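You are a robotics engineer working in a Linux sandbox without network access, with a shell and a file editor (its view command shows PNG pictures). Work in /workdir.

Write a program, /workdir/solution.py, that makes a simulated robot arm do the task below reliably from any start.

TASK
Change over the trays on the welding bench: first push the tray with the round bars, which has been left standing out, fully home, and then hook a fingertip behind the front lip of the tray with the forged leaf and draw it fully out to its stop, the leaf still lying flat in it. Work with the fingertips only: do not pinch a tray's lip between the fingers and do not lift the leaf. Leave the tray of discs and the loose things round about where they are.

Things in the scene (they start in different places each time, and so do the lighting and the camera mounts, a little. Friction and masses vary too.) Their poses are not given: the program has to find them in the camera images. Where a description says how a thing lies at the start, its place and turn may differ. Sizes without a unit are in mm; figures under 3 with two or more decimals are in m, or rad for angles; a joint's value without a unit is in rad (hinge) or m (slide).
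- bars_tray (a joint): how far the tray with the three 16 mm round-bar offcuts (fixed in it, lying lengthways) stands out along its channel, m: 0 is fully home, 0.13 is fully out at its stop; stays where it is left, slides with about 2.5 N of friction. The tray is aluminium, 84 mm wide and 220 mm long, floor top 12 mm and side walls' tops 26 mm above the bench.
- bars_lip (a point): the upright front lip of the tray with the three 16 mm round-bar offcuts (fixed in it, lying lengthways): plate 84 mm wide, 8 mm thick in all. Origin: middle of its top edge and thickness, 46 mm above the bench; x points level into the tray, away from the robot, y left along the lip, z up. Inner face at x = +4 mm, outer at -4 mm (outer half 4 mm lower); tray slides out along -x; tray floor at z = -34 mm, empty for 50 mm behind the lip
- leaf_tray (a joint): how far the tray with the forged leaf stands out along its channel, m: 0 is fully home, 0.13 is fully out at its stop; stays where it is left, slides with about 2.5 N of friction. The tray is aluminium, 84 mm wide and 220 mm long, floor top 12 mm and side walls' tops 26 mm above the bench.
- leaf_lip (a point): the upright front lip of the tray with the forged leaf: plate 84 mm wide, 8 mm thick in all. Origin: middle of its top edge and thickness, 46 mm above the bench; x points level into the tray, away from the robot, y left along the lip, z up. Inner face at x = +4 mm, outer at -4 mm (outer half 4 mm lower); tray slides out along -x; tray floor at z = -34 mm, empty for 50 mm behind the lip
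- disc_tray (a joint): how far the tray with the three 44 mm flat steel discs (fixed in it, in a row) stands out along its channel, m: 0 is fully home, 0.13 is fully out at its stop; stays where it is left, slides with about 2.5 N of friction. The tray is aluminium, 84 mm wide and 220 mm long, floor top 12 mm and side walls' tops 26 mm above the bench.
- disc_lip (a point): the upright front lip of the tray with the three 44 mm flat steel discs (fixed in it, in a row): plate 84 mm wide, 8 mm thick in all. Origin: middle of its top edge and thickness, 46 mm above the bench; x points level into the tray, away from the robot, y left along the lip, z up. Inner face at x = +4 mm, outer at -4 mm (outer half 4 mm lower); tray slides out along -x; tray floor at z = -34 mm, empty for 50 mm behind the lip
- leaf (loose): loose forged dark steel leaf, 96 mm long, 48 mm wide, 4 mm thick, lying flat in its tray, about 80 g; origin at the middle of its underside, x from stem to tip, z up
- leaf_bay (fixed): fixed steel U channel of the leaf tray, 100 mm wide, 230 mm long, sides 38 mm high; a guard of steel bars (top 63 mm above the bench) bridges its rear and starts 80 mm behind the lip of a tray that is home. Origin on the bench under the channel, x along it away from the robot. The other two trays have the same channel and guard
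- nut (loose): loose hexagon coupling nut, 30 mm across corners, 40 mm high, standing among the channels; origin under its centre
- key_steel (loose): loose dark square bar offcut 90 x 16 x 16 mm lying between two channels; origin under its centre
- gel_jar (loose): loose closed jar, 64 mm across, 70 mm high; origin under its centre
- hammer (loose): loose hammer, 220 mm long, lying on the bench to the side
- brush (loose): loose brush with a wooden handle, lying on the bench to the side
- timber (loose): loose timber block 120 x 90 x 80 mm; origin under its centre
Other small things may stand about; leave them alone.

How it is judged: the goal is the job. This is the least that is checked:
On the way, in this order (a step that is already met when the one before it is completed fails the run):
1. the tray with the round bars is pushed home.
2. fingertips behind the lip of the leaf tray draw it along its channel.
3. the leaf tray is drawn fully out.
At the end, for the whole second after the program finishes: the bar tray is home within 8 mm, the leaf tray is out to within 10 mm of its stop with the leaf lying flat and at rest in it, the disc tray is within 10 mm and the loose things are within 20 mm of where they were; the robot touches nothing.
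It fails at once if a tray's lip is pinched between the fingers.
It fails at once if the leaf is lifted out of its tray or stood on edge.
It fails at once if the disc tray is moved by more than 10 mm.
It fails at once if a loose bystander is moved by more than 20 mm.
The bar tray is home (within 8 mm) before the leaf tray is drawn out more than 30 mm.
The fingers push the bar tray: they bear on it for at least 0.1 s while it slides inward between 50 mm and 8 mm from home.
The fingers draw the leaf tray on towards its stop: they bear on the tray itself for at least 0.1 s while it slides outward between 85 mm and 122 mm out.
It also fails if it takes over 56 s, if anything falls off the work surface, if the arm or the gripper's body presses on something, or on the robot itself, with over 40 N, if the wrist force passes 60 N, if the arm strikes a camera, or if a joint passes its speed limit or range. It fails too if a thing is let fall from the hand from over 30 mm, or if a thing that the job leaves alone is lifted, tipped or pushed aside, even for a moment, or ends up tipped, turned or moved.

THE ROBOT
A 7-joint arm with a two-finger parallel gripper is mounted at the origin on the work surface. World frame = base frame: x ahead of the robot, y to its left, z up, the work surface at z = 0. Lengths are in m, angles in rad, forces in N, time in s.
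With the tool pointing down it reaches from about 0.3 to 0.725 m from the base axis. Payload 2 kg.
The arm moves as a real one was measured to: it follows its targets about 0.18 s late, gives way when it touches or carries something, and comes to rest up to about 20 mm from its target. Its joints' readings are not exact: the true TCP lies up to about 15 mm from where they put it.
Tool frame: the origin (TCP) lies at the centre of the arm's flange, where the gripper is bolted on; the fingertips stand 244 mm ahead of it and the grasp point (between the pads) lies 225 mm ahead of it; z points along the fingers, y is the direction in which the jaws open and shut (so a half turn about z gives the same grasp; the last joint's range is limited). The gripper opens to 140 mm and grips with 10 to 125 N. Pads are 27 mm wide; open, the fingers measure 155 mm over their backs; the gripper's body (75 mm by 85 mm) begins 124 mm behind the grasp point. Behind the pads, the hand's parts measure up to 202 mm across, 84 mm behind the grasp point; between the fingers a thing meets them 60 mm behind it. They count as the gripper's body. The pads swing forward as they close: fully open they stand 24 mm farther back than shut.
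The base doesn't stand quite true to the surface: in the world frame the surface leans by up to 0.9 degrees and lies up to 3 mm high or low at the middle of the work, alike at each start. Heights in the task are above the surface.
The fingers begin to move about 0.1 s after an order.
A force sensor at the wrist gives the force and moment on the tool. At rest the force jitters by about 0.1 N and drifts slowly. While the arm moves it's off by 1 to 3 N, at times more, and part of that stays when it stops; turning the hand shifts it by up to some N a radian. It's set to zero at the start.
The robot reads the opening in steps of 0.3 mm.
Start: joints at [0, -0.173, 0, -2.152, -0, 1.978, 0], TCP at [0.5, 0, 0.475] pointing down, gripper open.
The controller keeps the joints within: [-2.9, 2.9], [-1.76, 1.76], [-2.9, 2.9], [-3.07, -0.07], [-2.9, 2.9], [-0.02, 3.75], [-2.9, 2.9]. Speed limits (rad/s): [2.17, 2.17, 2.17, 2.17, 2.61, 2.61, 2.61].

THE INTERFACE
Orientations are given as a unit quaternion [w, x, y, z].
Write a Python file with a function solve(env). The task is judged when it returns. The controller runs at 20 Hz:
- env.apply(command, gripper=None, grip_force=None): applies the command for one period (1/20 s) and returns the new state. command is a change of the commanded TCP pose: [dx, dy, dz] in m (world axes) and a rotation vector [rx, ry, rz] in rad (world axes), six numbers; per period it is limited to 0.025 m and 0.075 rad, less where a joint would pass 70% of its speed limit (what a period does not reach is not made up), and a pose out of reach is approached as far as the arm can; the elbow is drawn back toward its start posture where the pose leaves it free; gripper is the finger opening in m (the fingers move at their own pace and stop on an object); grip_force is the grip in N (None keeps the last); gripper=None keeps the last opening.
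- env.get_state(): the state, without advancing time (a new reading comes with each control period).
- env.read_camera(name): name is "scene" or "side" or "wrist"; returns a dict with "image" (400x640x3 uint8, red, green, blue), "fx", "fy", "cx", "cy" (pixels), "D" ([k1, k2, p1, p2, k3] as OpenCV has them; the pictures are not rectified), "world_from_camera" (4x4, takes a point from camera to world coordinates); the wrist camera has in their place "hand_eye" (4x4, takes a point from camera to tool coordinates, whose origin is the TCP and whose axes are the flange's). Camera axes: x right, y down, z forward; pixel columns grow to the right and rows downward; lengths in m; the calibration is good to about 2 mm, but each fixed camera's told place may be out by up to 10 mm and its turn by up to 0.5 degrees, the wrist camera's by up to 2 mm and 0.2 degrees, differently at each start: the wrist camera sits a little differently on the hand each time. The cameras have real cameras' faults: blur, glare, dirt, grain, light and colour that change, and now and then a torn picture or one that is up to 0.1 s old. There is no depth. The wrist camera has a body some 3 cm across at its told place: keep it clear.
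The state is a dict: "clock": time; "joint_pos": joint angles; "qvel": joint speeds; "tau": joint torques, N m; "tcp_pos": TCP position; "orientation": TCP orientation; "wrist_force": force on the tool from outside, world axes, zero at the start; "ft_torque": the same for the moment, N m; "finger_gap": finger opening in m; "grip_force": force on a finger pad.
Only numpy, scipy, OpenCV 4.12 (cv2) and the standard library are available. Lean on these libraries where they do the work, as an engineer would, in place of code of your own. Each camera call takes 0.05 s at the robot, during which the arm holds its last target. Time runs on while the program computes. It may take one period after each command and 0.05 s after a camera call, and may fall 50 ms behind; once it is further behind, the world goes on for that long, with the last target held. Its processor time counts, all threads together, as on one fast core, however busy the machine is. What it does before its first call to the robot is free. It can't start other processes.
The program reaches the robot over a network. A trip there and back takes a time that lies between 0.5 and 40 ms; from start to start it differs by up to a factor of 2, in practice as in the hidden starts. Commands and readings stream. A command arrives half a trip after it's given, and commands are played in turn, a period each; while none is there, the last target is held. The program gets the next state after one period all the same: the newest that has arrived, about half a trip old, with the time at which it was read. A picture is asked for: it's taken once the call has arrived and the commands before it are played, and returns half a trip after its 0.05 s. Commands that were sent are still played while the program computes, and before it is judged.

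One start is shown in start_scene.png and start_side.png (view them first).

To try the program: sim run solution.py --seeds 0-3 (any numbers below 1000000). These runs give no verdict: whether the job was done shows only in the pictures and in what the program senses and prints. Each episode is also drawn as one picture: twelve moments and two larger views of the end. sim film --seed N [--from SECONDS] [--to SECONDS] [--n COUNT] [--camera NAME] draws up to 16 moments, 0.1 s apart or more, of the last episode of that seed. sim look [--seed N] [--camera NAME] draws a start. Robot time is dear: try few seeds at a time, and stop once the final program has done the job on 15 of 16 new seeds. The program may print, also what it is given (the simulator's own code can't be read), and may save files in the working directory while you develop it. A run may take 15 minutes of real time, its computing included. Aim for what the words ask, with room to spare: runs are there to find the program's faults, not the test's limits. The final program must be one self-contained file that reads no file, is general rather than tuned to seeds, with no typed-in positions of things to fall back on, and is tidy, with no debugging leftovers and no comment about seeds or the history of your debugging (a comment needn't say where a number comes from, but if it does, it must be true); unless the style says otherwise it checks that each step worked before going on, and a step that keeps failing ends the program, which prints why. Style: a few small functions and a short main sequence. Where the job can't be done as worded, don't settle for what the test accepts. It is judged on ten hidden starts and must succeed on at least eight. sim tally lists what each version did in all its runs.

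View /workdir/start_scene.png

View /workdir/start_side.png

```bash
cd /workdir; ls -la; sim --help; sim run --help; sim look --help; sim film --help; nproc; python3 -c "import cv2, scipy; print(cv2.__version__)"
```

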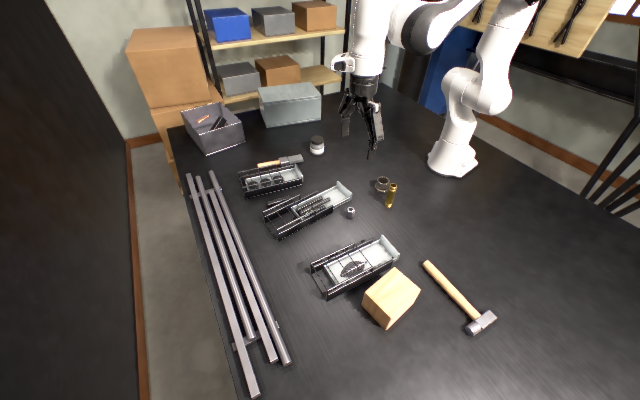

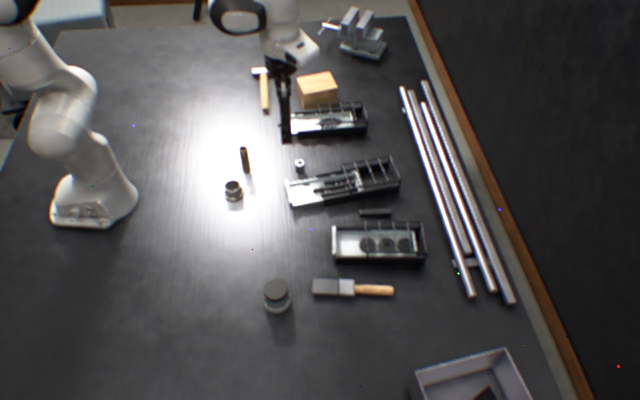

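```text
total 580
drwxr-xr-x  3 agent agent   4096 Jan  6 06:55 .
drwxr-xr-x 23 root  root    4096 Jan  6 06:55 ..
drwxr-xr-x  2 agent agent   4096 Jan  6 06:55 pics
-rw-r--r--  1 agent agent 300889 Jan  1  1970 start_scene.png
-rw-r--r--  1 agent agent 278331 Jan  1  1970 start_side.png
usage: sim [-h] {run,look,film,tally} ...

positional arguments:
  {run,look,film,tally}

options:
  -h, --help            show this help message and exit
usage: sim run [-h] [--seeds SEEDS] [--film] program

positional arguments:
  program

options:
  -h, --help     show this help message and exit
  --seeds SEEDS
  --film
usage: sim look [-h] [--seed SEED] [--camera CAMERA]

options:
  -h, --help       show this help message and exit
  --seed SEED
  --camera CAMERA
usage: sim film [-h] [--seed SEED] [--from START] [--to STOP] [--n N]
                [--camera CAMERA]

options:
  -h, --help       show this help message and exit
  --seed SEED
  --from START
  --to STOP
  --n N
  --camera CAMERA
4
4.12.0
```

```bash
cd /workdir; for s in 0 1 2 3 4 5; do for c in scene side wrist; do sim look --seed $s --camera $c; done; done; ls pics; sim tally
```

```text
picture: /workdir/pics/look_1.png
picture: /workdir/pics/look_2.png
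picture: /workdir/pics/look_3.png
picture: /workdir/pics/look_4.png
picture: /workdir/pics/look_5.png
picture: /workdir/pics/look_6.png
picture: /workdir/pics/look_7.png
picture: /workdir/pics/look_8.png
picture: /workdir/pics/look_9.png
picture: /workdir/pics/look_10.png
picture: /workdir/pics/look_11.png
picture: /workdir/pics/look_12.png
picture: /workdir/pics/look_13.png
picture: /workdir/pics/look_14.png
picture: /workdir/pics/look_15.png
picture: /workdir/pics/look_16.png
picture: /workdir/pics/look_17.png
picture: /workdir/pics/look_18.png
look_1.png
look_10.png
look_11.png
look_12.png
look_13.png
look_14.png
look_15.png
look_16.png
look_17.png
look_18.png
look_2.png
look_3.png
look_4.png
look_5.png
look_6.png
look_7.png
look_8.png
look_9.png
no runs yet
```

```bash
cd /workdir; python3 -c "
import cv2,numpy as np
for k in range(2):
  rows=[np.hstack([cv2.imread(f'pics/look_{s*3+c+1}.png') for c in range(3)]) for s in range(3*k,3*k+3)]
  m=np.vstack(rows);print(m.shape);cv2.imwrite(f'm{k}.png',m)
"
```

View /workdir/m0.png

View /workdir/m1.png

```text
(1200, 1920, 3)
(1200, 1920, 3)
```

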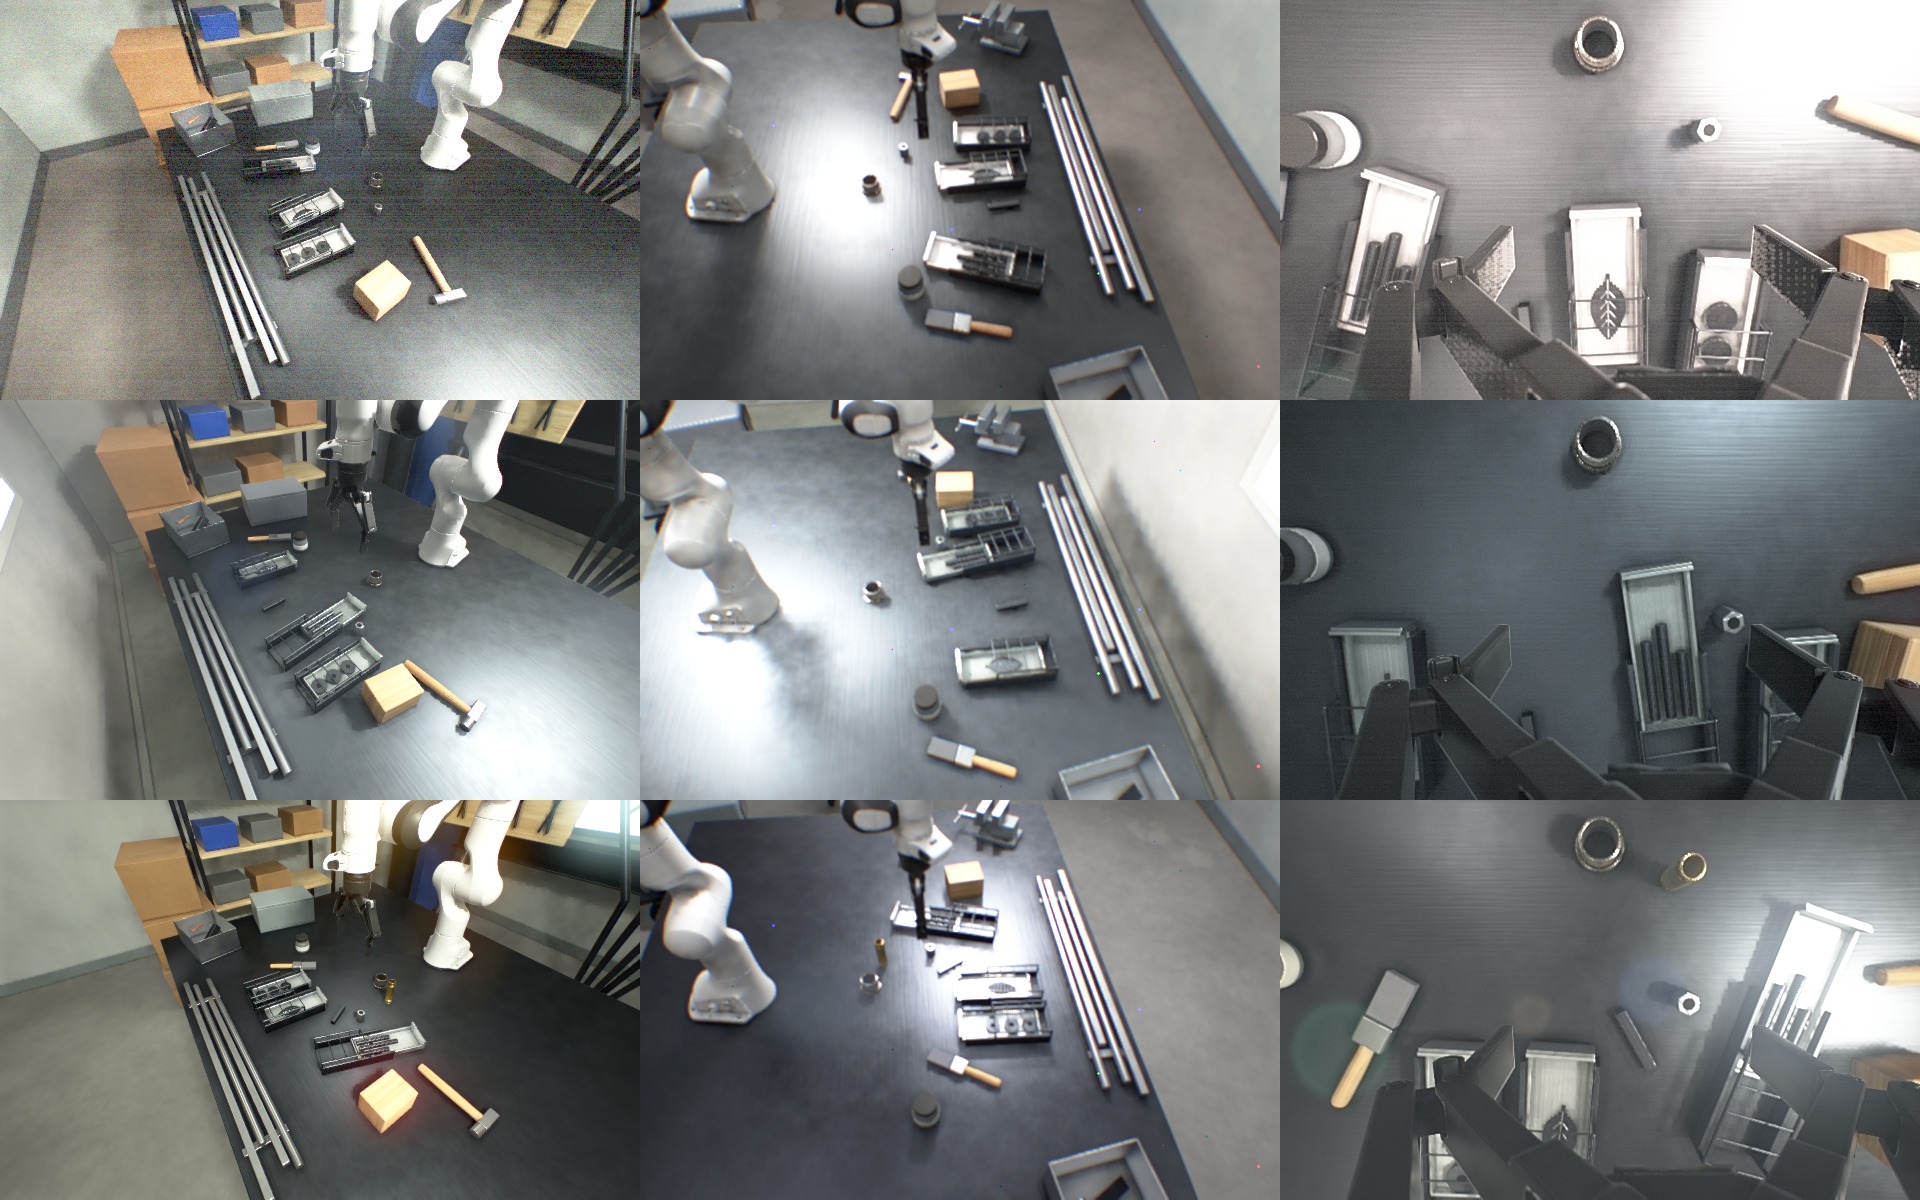

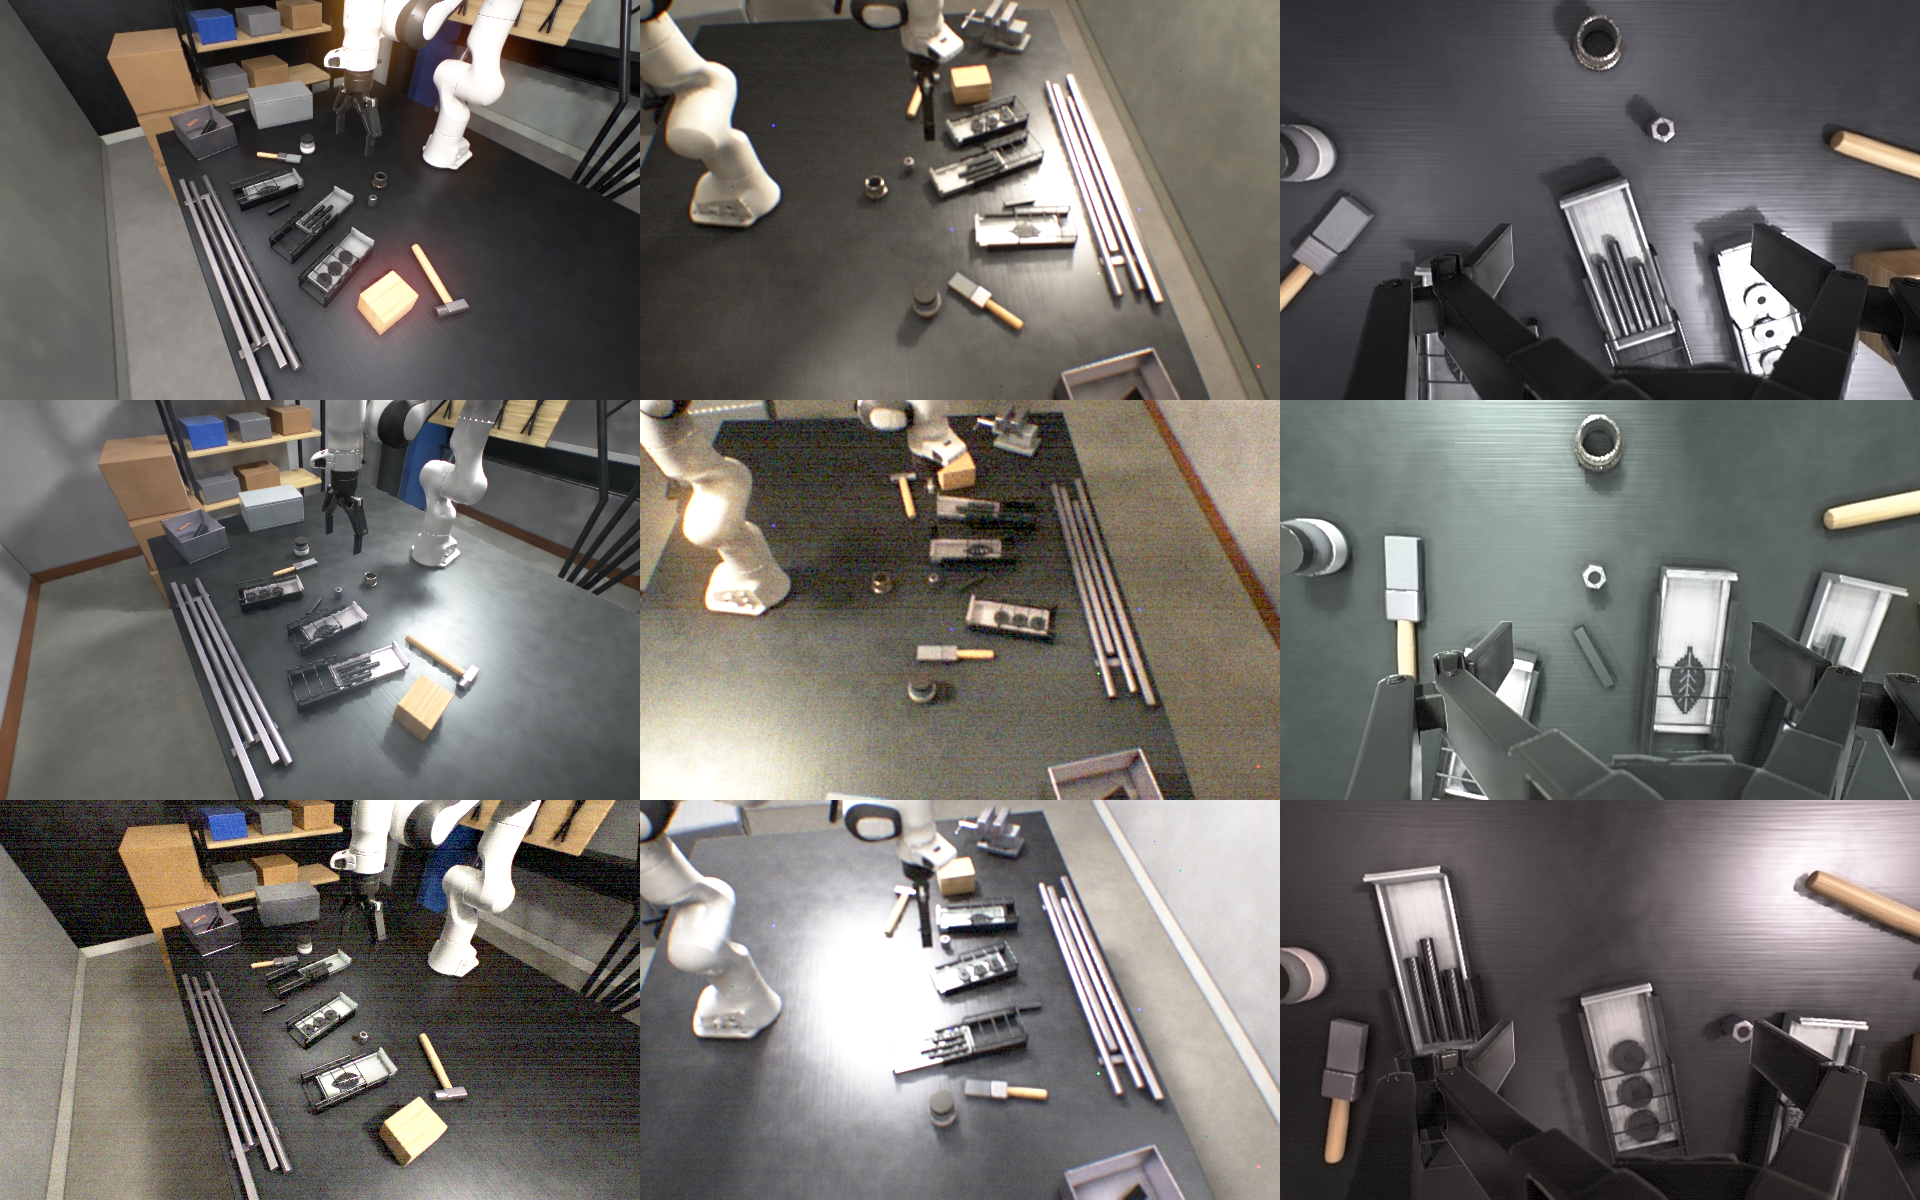

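```bash
cd /workdir; mkdir -p data; cat > probe.py <<'E'
import numpy as np, pickle, time
from scipy.spatial.transform import Rotation as R
def solve(env):
    np.set_printoptions(precision=4,suppress=True)
    s=env.get_state(); print(s)
    out=[]
    for n in ['scene','side','wrist']:
        c=env.read_camera(n); print(n,{k:v for k,v in c.items() if k!='image'}); out.append((n,c,env.get_state()))
    p=np.array(s['tcp_pos']); 
    def go(t,n=30,g=0):
        nonlocal p
        t=np.array(t); a=np.linspace(0,1,n+1); a=a*a*(3-2*a)
        for d in np.diff(a): env.apply(list((t-p)*d)+[0,0,0],gripper=g)
        p=t
        for i in range(20):
            s=env.apply([0]*6)
            if i%4==3: print(i,np.array(s['tcp_pos'])-t,np.array(s['wrist_force']),s['finger_gap'],np.array(s['orientation']))
        out.append(('wrist',env.read_camera('wrist'),env.get_state()))
    go([.62,0,.52]); go([.66,0,.45]);go([.62,.18,.40]);go([.62,-.18,.40]);go([.55,0,.36])
    for n in ['scene','side']: out.append((n,env.read_camera(n),env.get_state()))
    pickle.dump(out,open('/workdir/data/p0.pkl','wb'))
E
sim run probe.py --seeds 0; python3 -c "
import pickle,cv2,numpy as np
o=pickle.load(open('data/p0.pkl','rb'))
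im=[c['image'][...,::-1] for n,c,s in o[2:]]+[o[0][1]['image'][...,::-1]]
cv2.imwrite('m0.png',np.vstack([np.hstack(im[i:i+3]) for i in (0,3,6)]))"
```

View /workdir/m0.png

```text
seed 0: ran (14.55 s)
  peaks (forces smoothed over 0.04 s; joint_speed as a share of its limit): {'wrist_N': 1.46, 'joint_speed': 0.25}
  printed:
    {'clock': 0.0, 'joint_pos': array([-0.    , -0.1707,  0.    , -2.1533,  0.    ,  1.9784,  0.    ]), 'qvel': array([-0.0029, -0.0016, -0.0027, -0.0008,  0.0011,  0.0045,  0.0002]), 'tau': array([  0.0875, -26.3872,  -0.0946,  24.3516,   0.6569,   2.6828,
             0.0171]), 'tcp_pos': array([0.5001, 0.    , 0.473 ]), 'orientation': array([ 0.    ,  1.    , -0.    , -0.0021]), 'wrist_force': array([0., 0., 0.]), 'ft_torque': array([-0.0016, -0.001 , -0.0024]), 'grip_force': 0.0, 'finger_gap': 0.14005800000000002}
    scene {'fx': 273.99999999999994, 'fy': 273.99999999999994, 'cx': 319.5, 'cy': 199.5, 'D': array([-0.0076,  0.0103,  0.    ,  0.    ,  0.    ]), 'world_from_camera': array([[-0.8615,  0.3586, -0.3595,  0.9454],
           [ 0.5078,  0.6115, -0.6069,  0.5898],
           [ 0.0022, -0.7054, -0.7088,  0.7415],
           [ 0.    ,  0.    ,  0.    ,  1.    ]])}
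    side {'fx': 474.3, 'fy': 474.3, 'cx': 326.2, 'cy': 172.1, 'D': array([ 0.16, -0.22,  0.  ,  0.  ,  0.  ]), 'world_from_camera': array([[ 0.9951, -0.0682,  0.0719,  0.5108],
           [-0.0985, -0.756 ,  0.6471, -0.8956],
           [ 0.0102, -0.651 , -0.759 ,  1.0854],
           [ 0.    ,  0.    ,  0.    ,  1.    ]])}
    wrist {'fx': 357.6333333333334, 'fy': 358.61111111111114, 'cx': 319.5, 'cy': 199.5, 'D': array([-0.0516,  0.06  ,  0.    ,  0.    ,  0.    ]), 'hand_eye': array([[ 0.0001,  0.9779,  0.2089, -0.0688],
           [-1.    ,  0.0003, -0.0007,  0.0189],
           [-0.0007, -0.2089,  0.9779,  0.0204],
           [ 0.    ,  0.    ,  0.    ,  1.    ]])}
    3 [-0.0054 -0.     -0.0057] [0.6941 0.0421 0.0789] 0.0 [ 0.      1.     -0.      0.0048]
    7 [-0.0037 -0.     -0.0053] [-0.1365  0.1715 -0.1661] 0.0 [0.     1.     0.     0.0043]
    11 [-0.0036  0.     -0.0048] [-0.1851  0.3445 -0.1236] 0.0 [0.     1.     0.     0.0044]
    15 [-0.0036  0.     -0.0047] [-0.1327  0.2018 -0.3089] 0.0 [-0.      1.      0.      0.0044]
    19 [-0.0036 -0.     -0.0047] [-0.1557  0.3236 -0.307 ] 0.0 [0.     1.     0.     0.0044]
    3 [-0.006   0.     -0.0045] [ 0.0836  0.2786 -0.3531] 0.0 [-0.      1.     -0.     -0.0074]
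    7 [-0.0056 -0.     -0.0039] [-0.2777 -0.1638  0.0073] 0.0 [ 0.      1.     -0.     -0.0066]
    11 [-0.0055 -0.     -0.0035] [-0.0751  0.0901 -0.1432] 0.0 [ 0.      1.      0.     -0.0062]
    15 [-0.0055  0.     -0.0035] [-0.0687  0.1164 -0.1324] 0.0 [ 0.      1.      0.     -0.0062]
    19 [-0.0055 -0.     -0.0035] [-0.1324  0.0356 -0.0291] 0.0 [ 0.      1.      0.     -0.0062]
    3 [ 0.0001  0.0008 -0.0001] [-0.3677  0.4622 -0.0054] 0.0 [-0.0068  0.9999  0.0082 -0.0088]
    7 [ 0.0001  0.0009 -0.0002] [-0.1622  0.179  -0.0679] 0.0 [-0.0068  0.9999  0.0081 -0.0087]
    11 [ 0.0002  0.0006 -0.0002] [-0.0736  0.1264 -0.0889] 0.0 [-0.0067  0.9999  0.0079 -0.0086]
    15 [ 0.0004 -0.0001 -0.0002] [ 0.0059  0.2359 -0.3465] 0.0 [-0.0065  0.9999  0.0073 -0.0086]
    19 [ 0.0005 -0.0004 -0.0002] [0.174  0.1768 0.0205] 0.0 [-0.006   0.9999  0.007  -0.0085]
    3 [-0.0077  0.0006 -0.0026] [ 0.6562 -1.5202  0.225 ] 0.0 [ 0.0068  0.9999 -0.0091 -0.0031]
    7 [-0.0057  0.002  -0.0036] [0.1181 0.2226 0.2733] 0.0 [ 0.0067  0.9999 -0.0074 -0.0031]
    11 [-0.0049  0.0039 -0.0033] [-0.1863  0.3297 -0.1111] 0.0 [ 0.0062  1.     -0.0057 -0.0026]
    15 [-0.0048  0.004  -0.0033] [-0.0933  0.1678  0.1207] 0.0 [ 0.0052  1.     -0.0056 -0.0023]
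    19 [-0.0049  0.0036 -0.0034] [-0.0874  0.29    0.0864] 0.0 [ 0.0041  1.     -0.0057 -0.002 ]
    3 [ 0.0066  0.0002 -0.0051] [-0.2448  0.4131 -0.0426] 0.0 [-0.0094  0.9999  0.0072 -0.0096]
    7 [ 0.0059  0.0003 -0.005 ] [-0.3037  0.5435 -0.0467] 0.0 [-0.0094  0.9999  0.0072 -0.0093]
    11 [ 0.0059  0.0003 -0.0049] [ 0.0207 -0.017   0.0543] 0.0 [-0.0094  0.9999  0.0072 -0.0092]
    15 [ 0.0059  0.0003 -0.0049] [-0.031   0.2967 -0.0667] 0.0 [-0.0093  0.9999  0.0072 -0.0092]
    19 [ 0.0059  0.0003 -0.0049] [0.1424 0.1347 0.0489] 0.0 [-0.0093  0.9999  0.0072 -0.0092]
seed 0 drawn, picture: /workdir/pics/film_1_0.png
1 run
```

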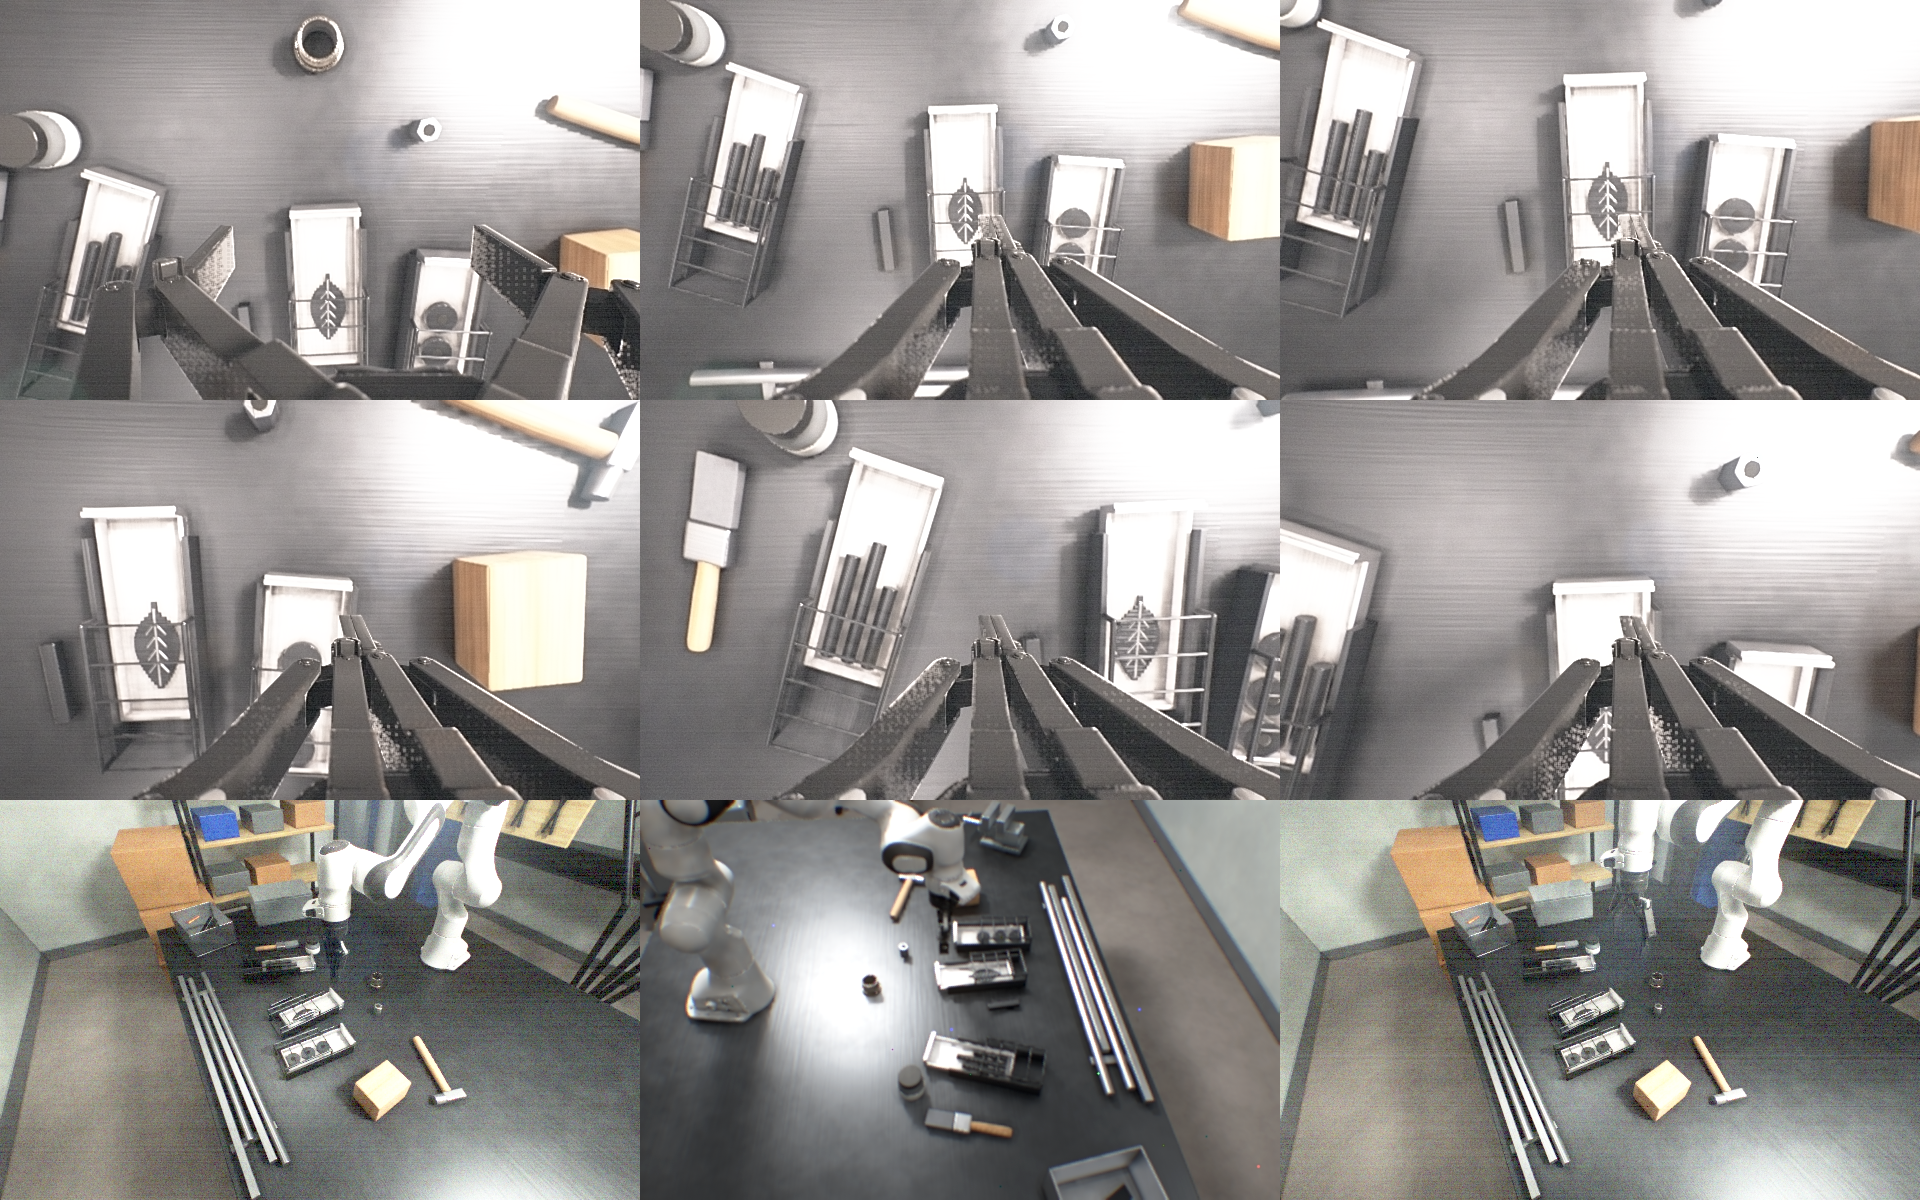

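```bash
cd /workdir; cat > probe.py <<'E'
import numpy as np, pickle, time, os
def solve(env):
    s=env.get_state(); out=[]
    out.append(('wrist',env.read_camera('wrist'),env.get_state()))
    p=np.array(s['tcp_pos']); 
    def go(t,n=24):
        nonlocal p
        t=np.array(t); a=np.linspace(0,1,n+1); a=a*a*(3-2*a)
        for d in np.diff(a): env.apply(list((t-p)*d)+[0,0,0])
        p=t
        for i in range(10): s=env.apply([0]*6)
        out.append(('wrist',env.read_camera('wrist'),env.get_state()))
    go([.62,-.17,.50]); go([.62,0,.50],16);go([.62,.17,.50],16);go([.62,.05,.37],18)
    print(out[0][1]['hand_eye'].round(4).tolist())
    k=len(os.listdir('/workdir/data'))
    pickle.dump(out,open(f'/workdir/data/s{k}_{np.random.randint(1e6)}.pkl','wb'))
E
sim run probe.py --seeds 1-6; ls data; python3 -c "
import pickle,cv2,numpy as np,glob
rows=[]
for f in sorted(glob.glob('data/s*')):
  o=pickle.load(open(f,'rb'))
  rows.append(np.hstack([o[i][1]['image'][...,::-1] for i in (1,3,4)]))
cv2.imwrite('m0.png',np.vstack(rows[:3]));cv2.imwrite('m1.png',np.vstack(rows[3:]))"
```

View /workdir/m0.png

View /workdir/m1.png

```text
seed 1: ran (7.41 s)
  peaks (forces smoothed over 0.04 s; joint_speed as a share of its limit): {'wrist_N': 2.36, 'joint_speed': 0.35}
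  printed:
    [[0.0001, 0.9779, 0.2089, -0.0688], [-1.0, 0.0003, -0.0007, 0.0189], [-0.0007, -0.2089, 0.9779, 0.0204], [0.0, 0.0, 0.0, 1.0]]
seed 2: ran (7.39 s)
  peaks (forces smoothed over 0.04 s; joint_speed as a share of its limit): {'wrist_N': 2.36, 'joint_speed': 0.35}
  printed:
    [[0.0001, 0.9779, 0.2089, -0.0688], [-1.0, 0.0003, -0.0007, 0.0189], [-0.0007, -0.2089, 0.9779, 0.0204], [0.0, 0.0, 0.0, 1.0]]
seed 3: ran (7.33 s)
  peaks (forces smoothed over 0.04 s; joint_speed as a share of its limit): {'wrist_N': 2.36, 'joint_speed': 0.35}
  printed:
    [[0.0001, 0.9779, 0.2089, -0.0688], [-1.0, 0.0003, -0.0007, 0.0189], [-0.0007, -0.2089, 0.9779, 0.0204], [0.0, 0.0, 0.0, 1.0]]
seed 4: ran (7.33 s)
  peaks (forces smoothed over 0.04 s; joint_speed as a share of its limit): {'wrist_N': 2.36, 'joint_speed': 0.35}
  printed:
    [[0.0001, 0.9779, 0.2089, -0.0688], [-1.0, 0.0003, -0.0007, 0.0189], [-0.0007, -0.2089, 0.9779, 0.0204], [0.0, 0.0, 0.0, 1.0]]
seed 5: ran (7.38 s)
  peaks (forces smoothed over 0.04 s; joint_speed as a share of its limit): {'wrist_N': 2.36, 'joint_speed': 0.35}
  printed:
    [[0.0001, 0.9779, 0.2089, -0.0688], [-1.0, 0.0003, -0.0007, 0.0189], [-0.0007, -0.2089, 0.9779, 0.0204], [0.0, 0.0, 0.0, 1.0]]
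seed 6: ran (7.4 s)
  peaks (forces smoothed over 0.04 s; joint_speed as a share of its limit): {'wrist_N': 2.36, 'joint_speed': 0.35}
  printed:
    [[0.0001, 0.9779, 0.2089, -0.0688], [-1.0, 0.0003, -0.0007, 0.0189], [-0.0007, -0.2089, 0.9779, 0.0204], [0.0, 0.0, 0.0, 1.0]]
seed 1 drawn, picture: /workdir/pics/film_7_1.png
seed 2 drawn, picture: /workdir/pics/film_7_2.png
seed 3 drawn, picture: /workdir/pics/film_7_3.png
seed 4 drawn, picture: /workdir/pics/film_7_4.png
seed 5 drawn, picture: /workdir/pics/film_7_5.png
seed 6 drawn, picture: /workdir/pics/film_7_6.png
6 run
p0.pkl
s1_916167.pkl
s2_488950.pkl
s3_488786.pkl
s4_958749.pkl
s5_495051.pkl
s6_187482.pkl
```

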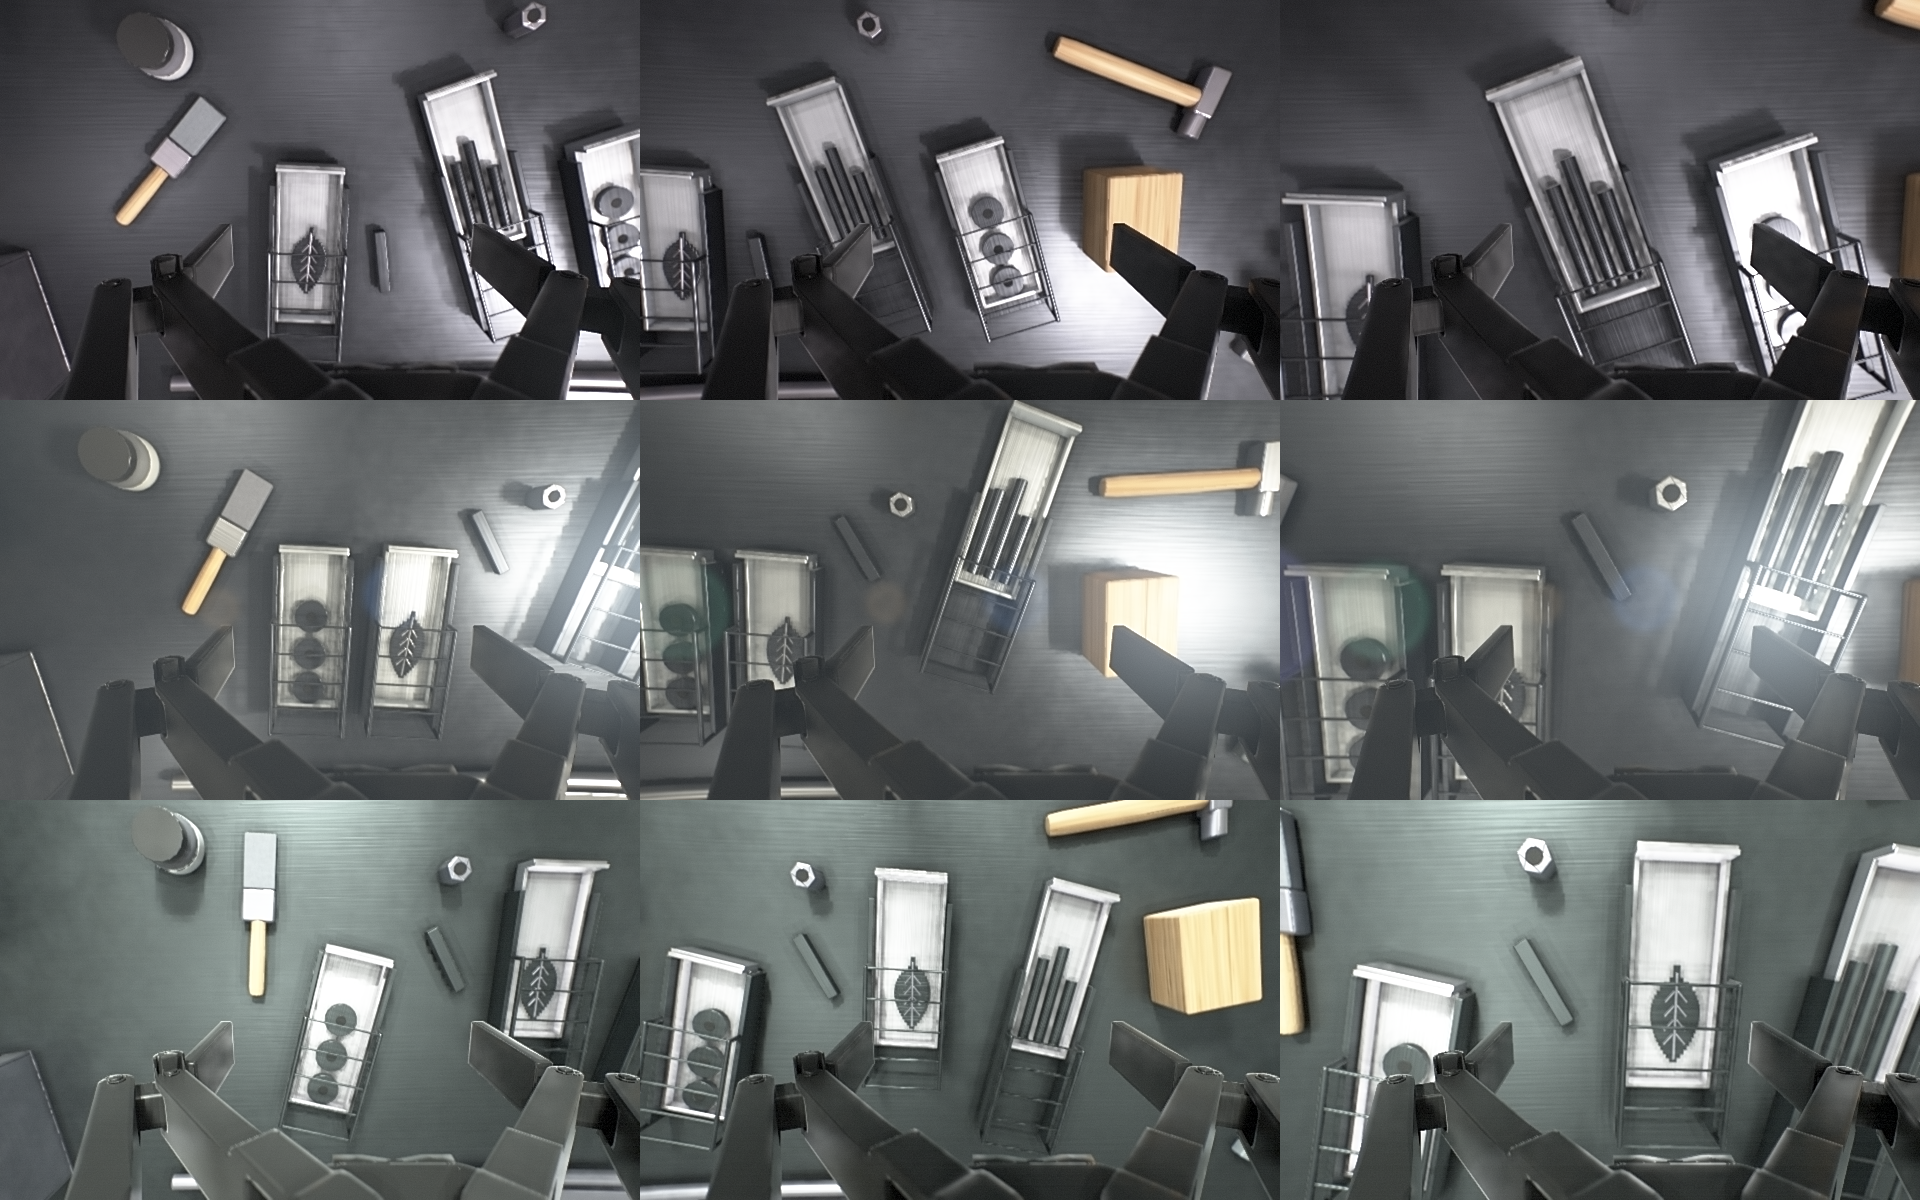

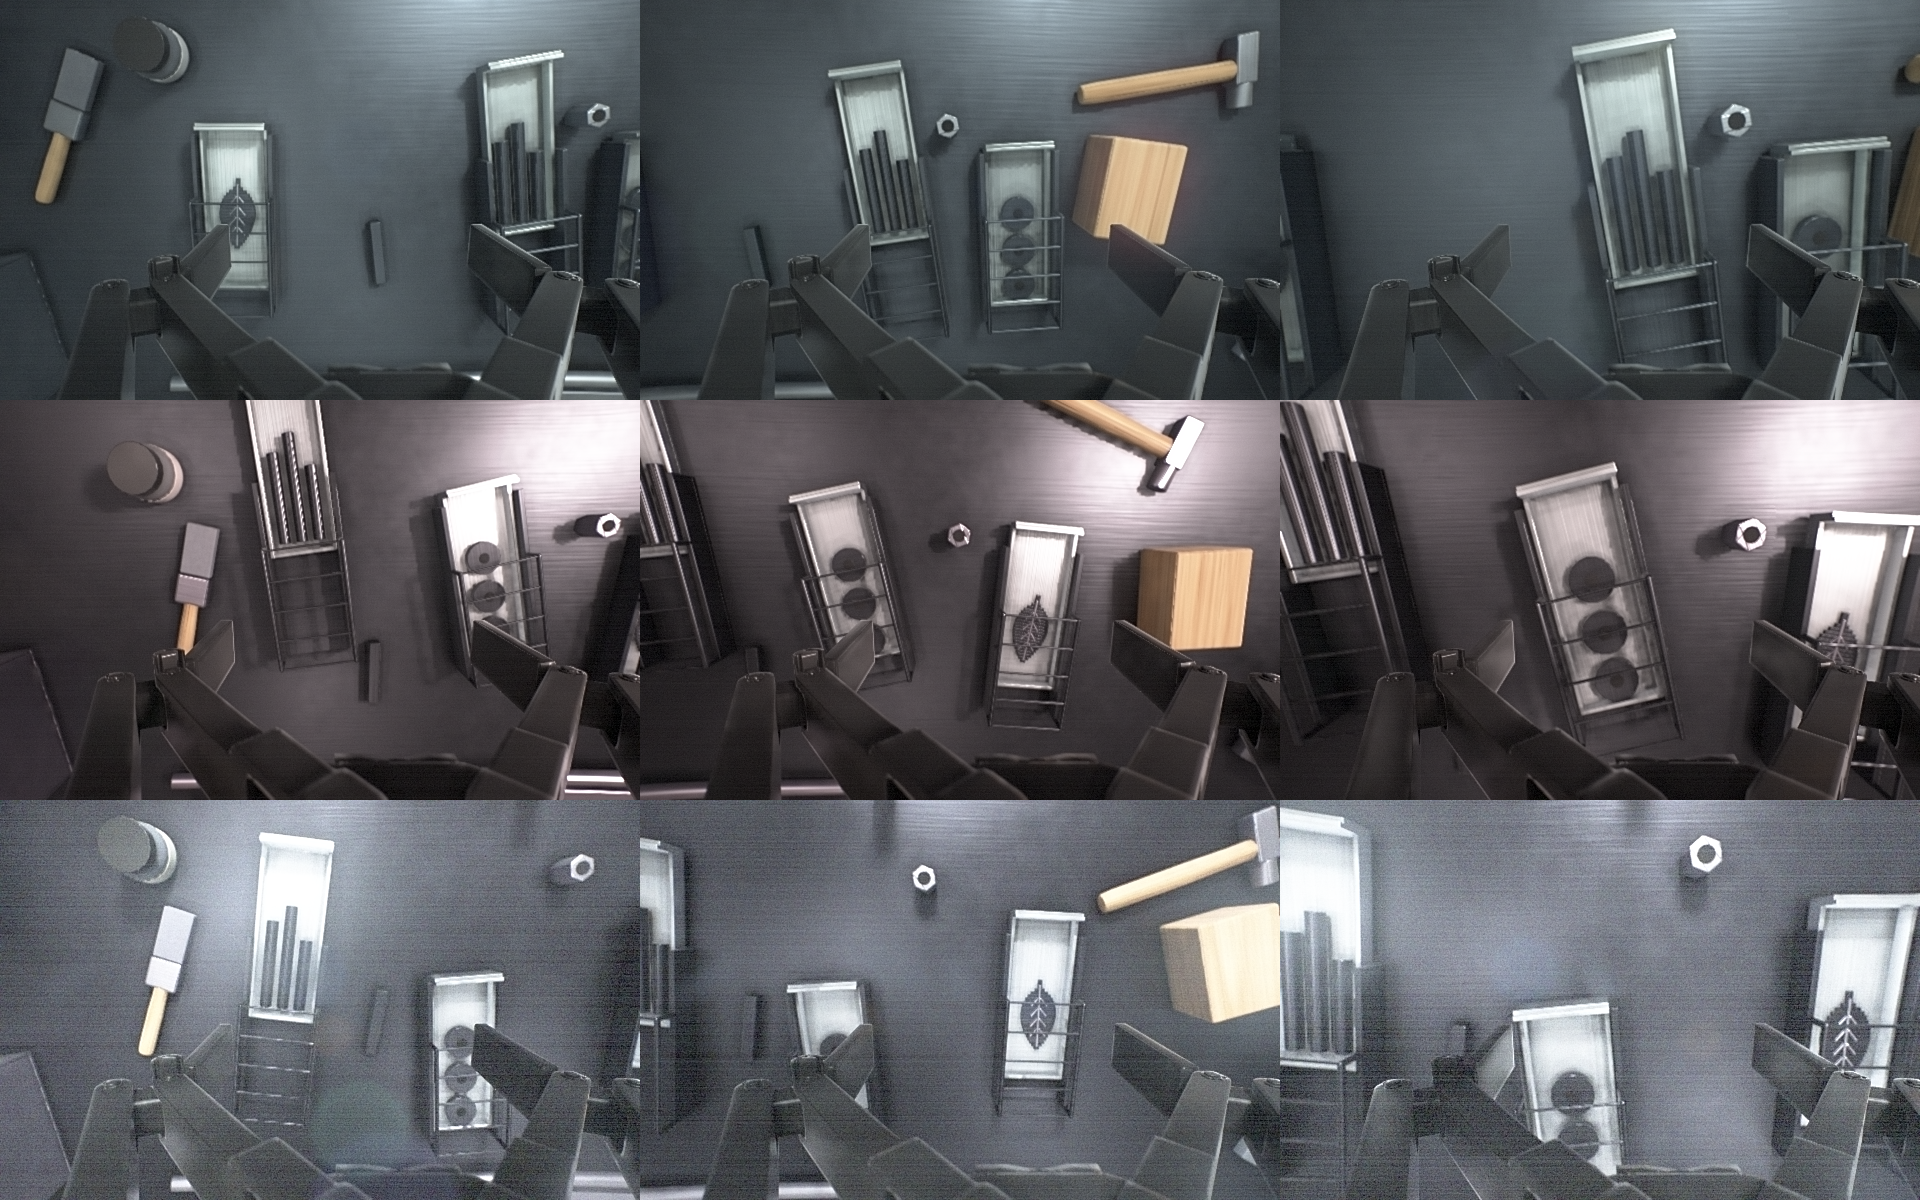

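```bash
cd /workdir; cat > geo.py <<'E'
import pickle,cv2,numpy as np,glob
from scipy.spatial.transform import Rotation as R
def load(f,i):
    n,c,s=pickle.load(open(f,'rb'))[i]
    T=np.eye(4);T[:3,:3]=R.from_quat(np.roll(s['orientation'],-1)).as_matrix();T[:3,3]=s['tcp_pos']
    c['T']=T@c['hand_eye'];c['K']=np.array([[c['fx'],0,c['cx']],[0,c['fy'],c['cy']],[0,0,1]]);return c
def back(c,uv,z):
    n=cv2.undistortPoints(np.array([[uv]],float),c['K'],c['D'])[0,0]
    d=c['T'][:3,:3]@[*n,1];o=c['T'][:3,3];return o+d*(z-o[2])/d[2]
def proj(c,P):
    q=(P-c['T'][:3,3])@c['T'][:3,:3]
    return cv2.projectPoints(q.reshape(-1,3),np.zeros(3),np.zeros(3),c['K'],c['D'])[0].reshape(P.shape[:-1]+(2,))
if __name__=='__main__':
  F=sorted(glob.glob('data/s*'))
  ims=[]
  for f,i,box in [(2,4,(320,20,500,370)),(3,4,(280,20,460,370)),(4,4,(220,40,400,390))]:
    c=load(F[f],i);x0,y0,x1,y1=box
    im=c['image'][y0:y1,x0:x1,::-1]
    im=(255*(im/255.)**.7).astype(np.uint8)
    ims.append(cv2.resize(im,None,fx=3.5,fy=3.5,interpolation=cv2.INTER_CUBIC))
  cv2.imwrite('m0.png',np.hstack(ims))
E
python3 geo.py
```

View /workdir/m0.png

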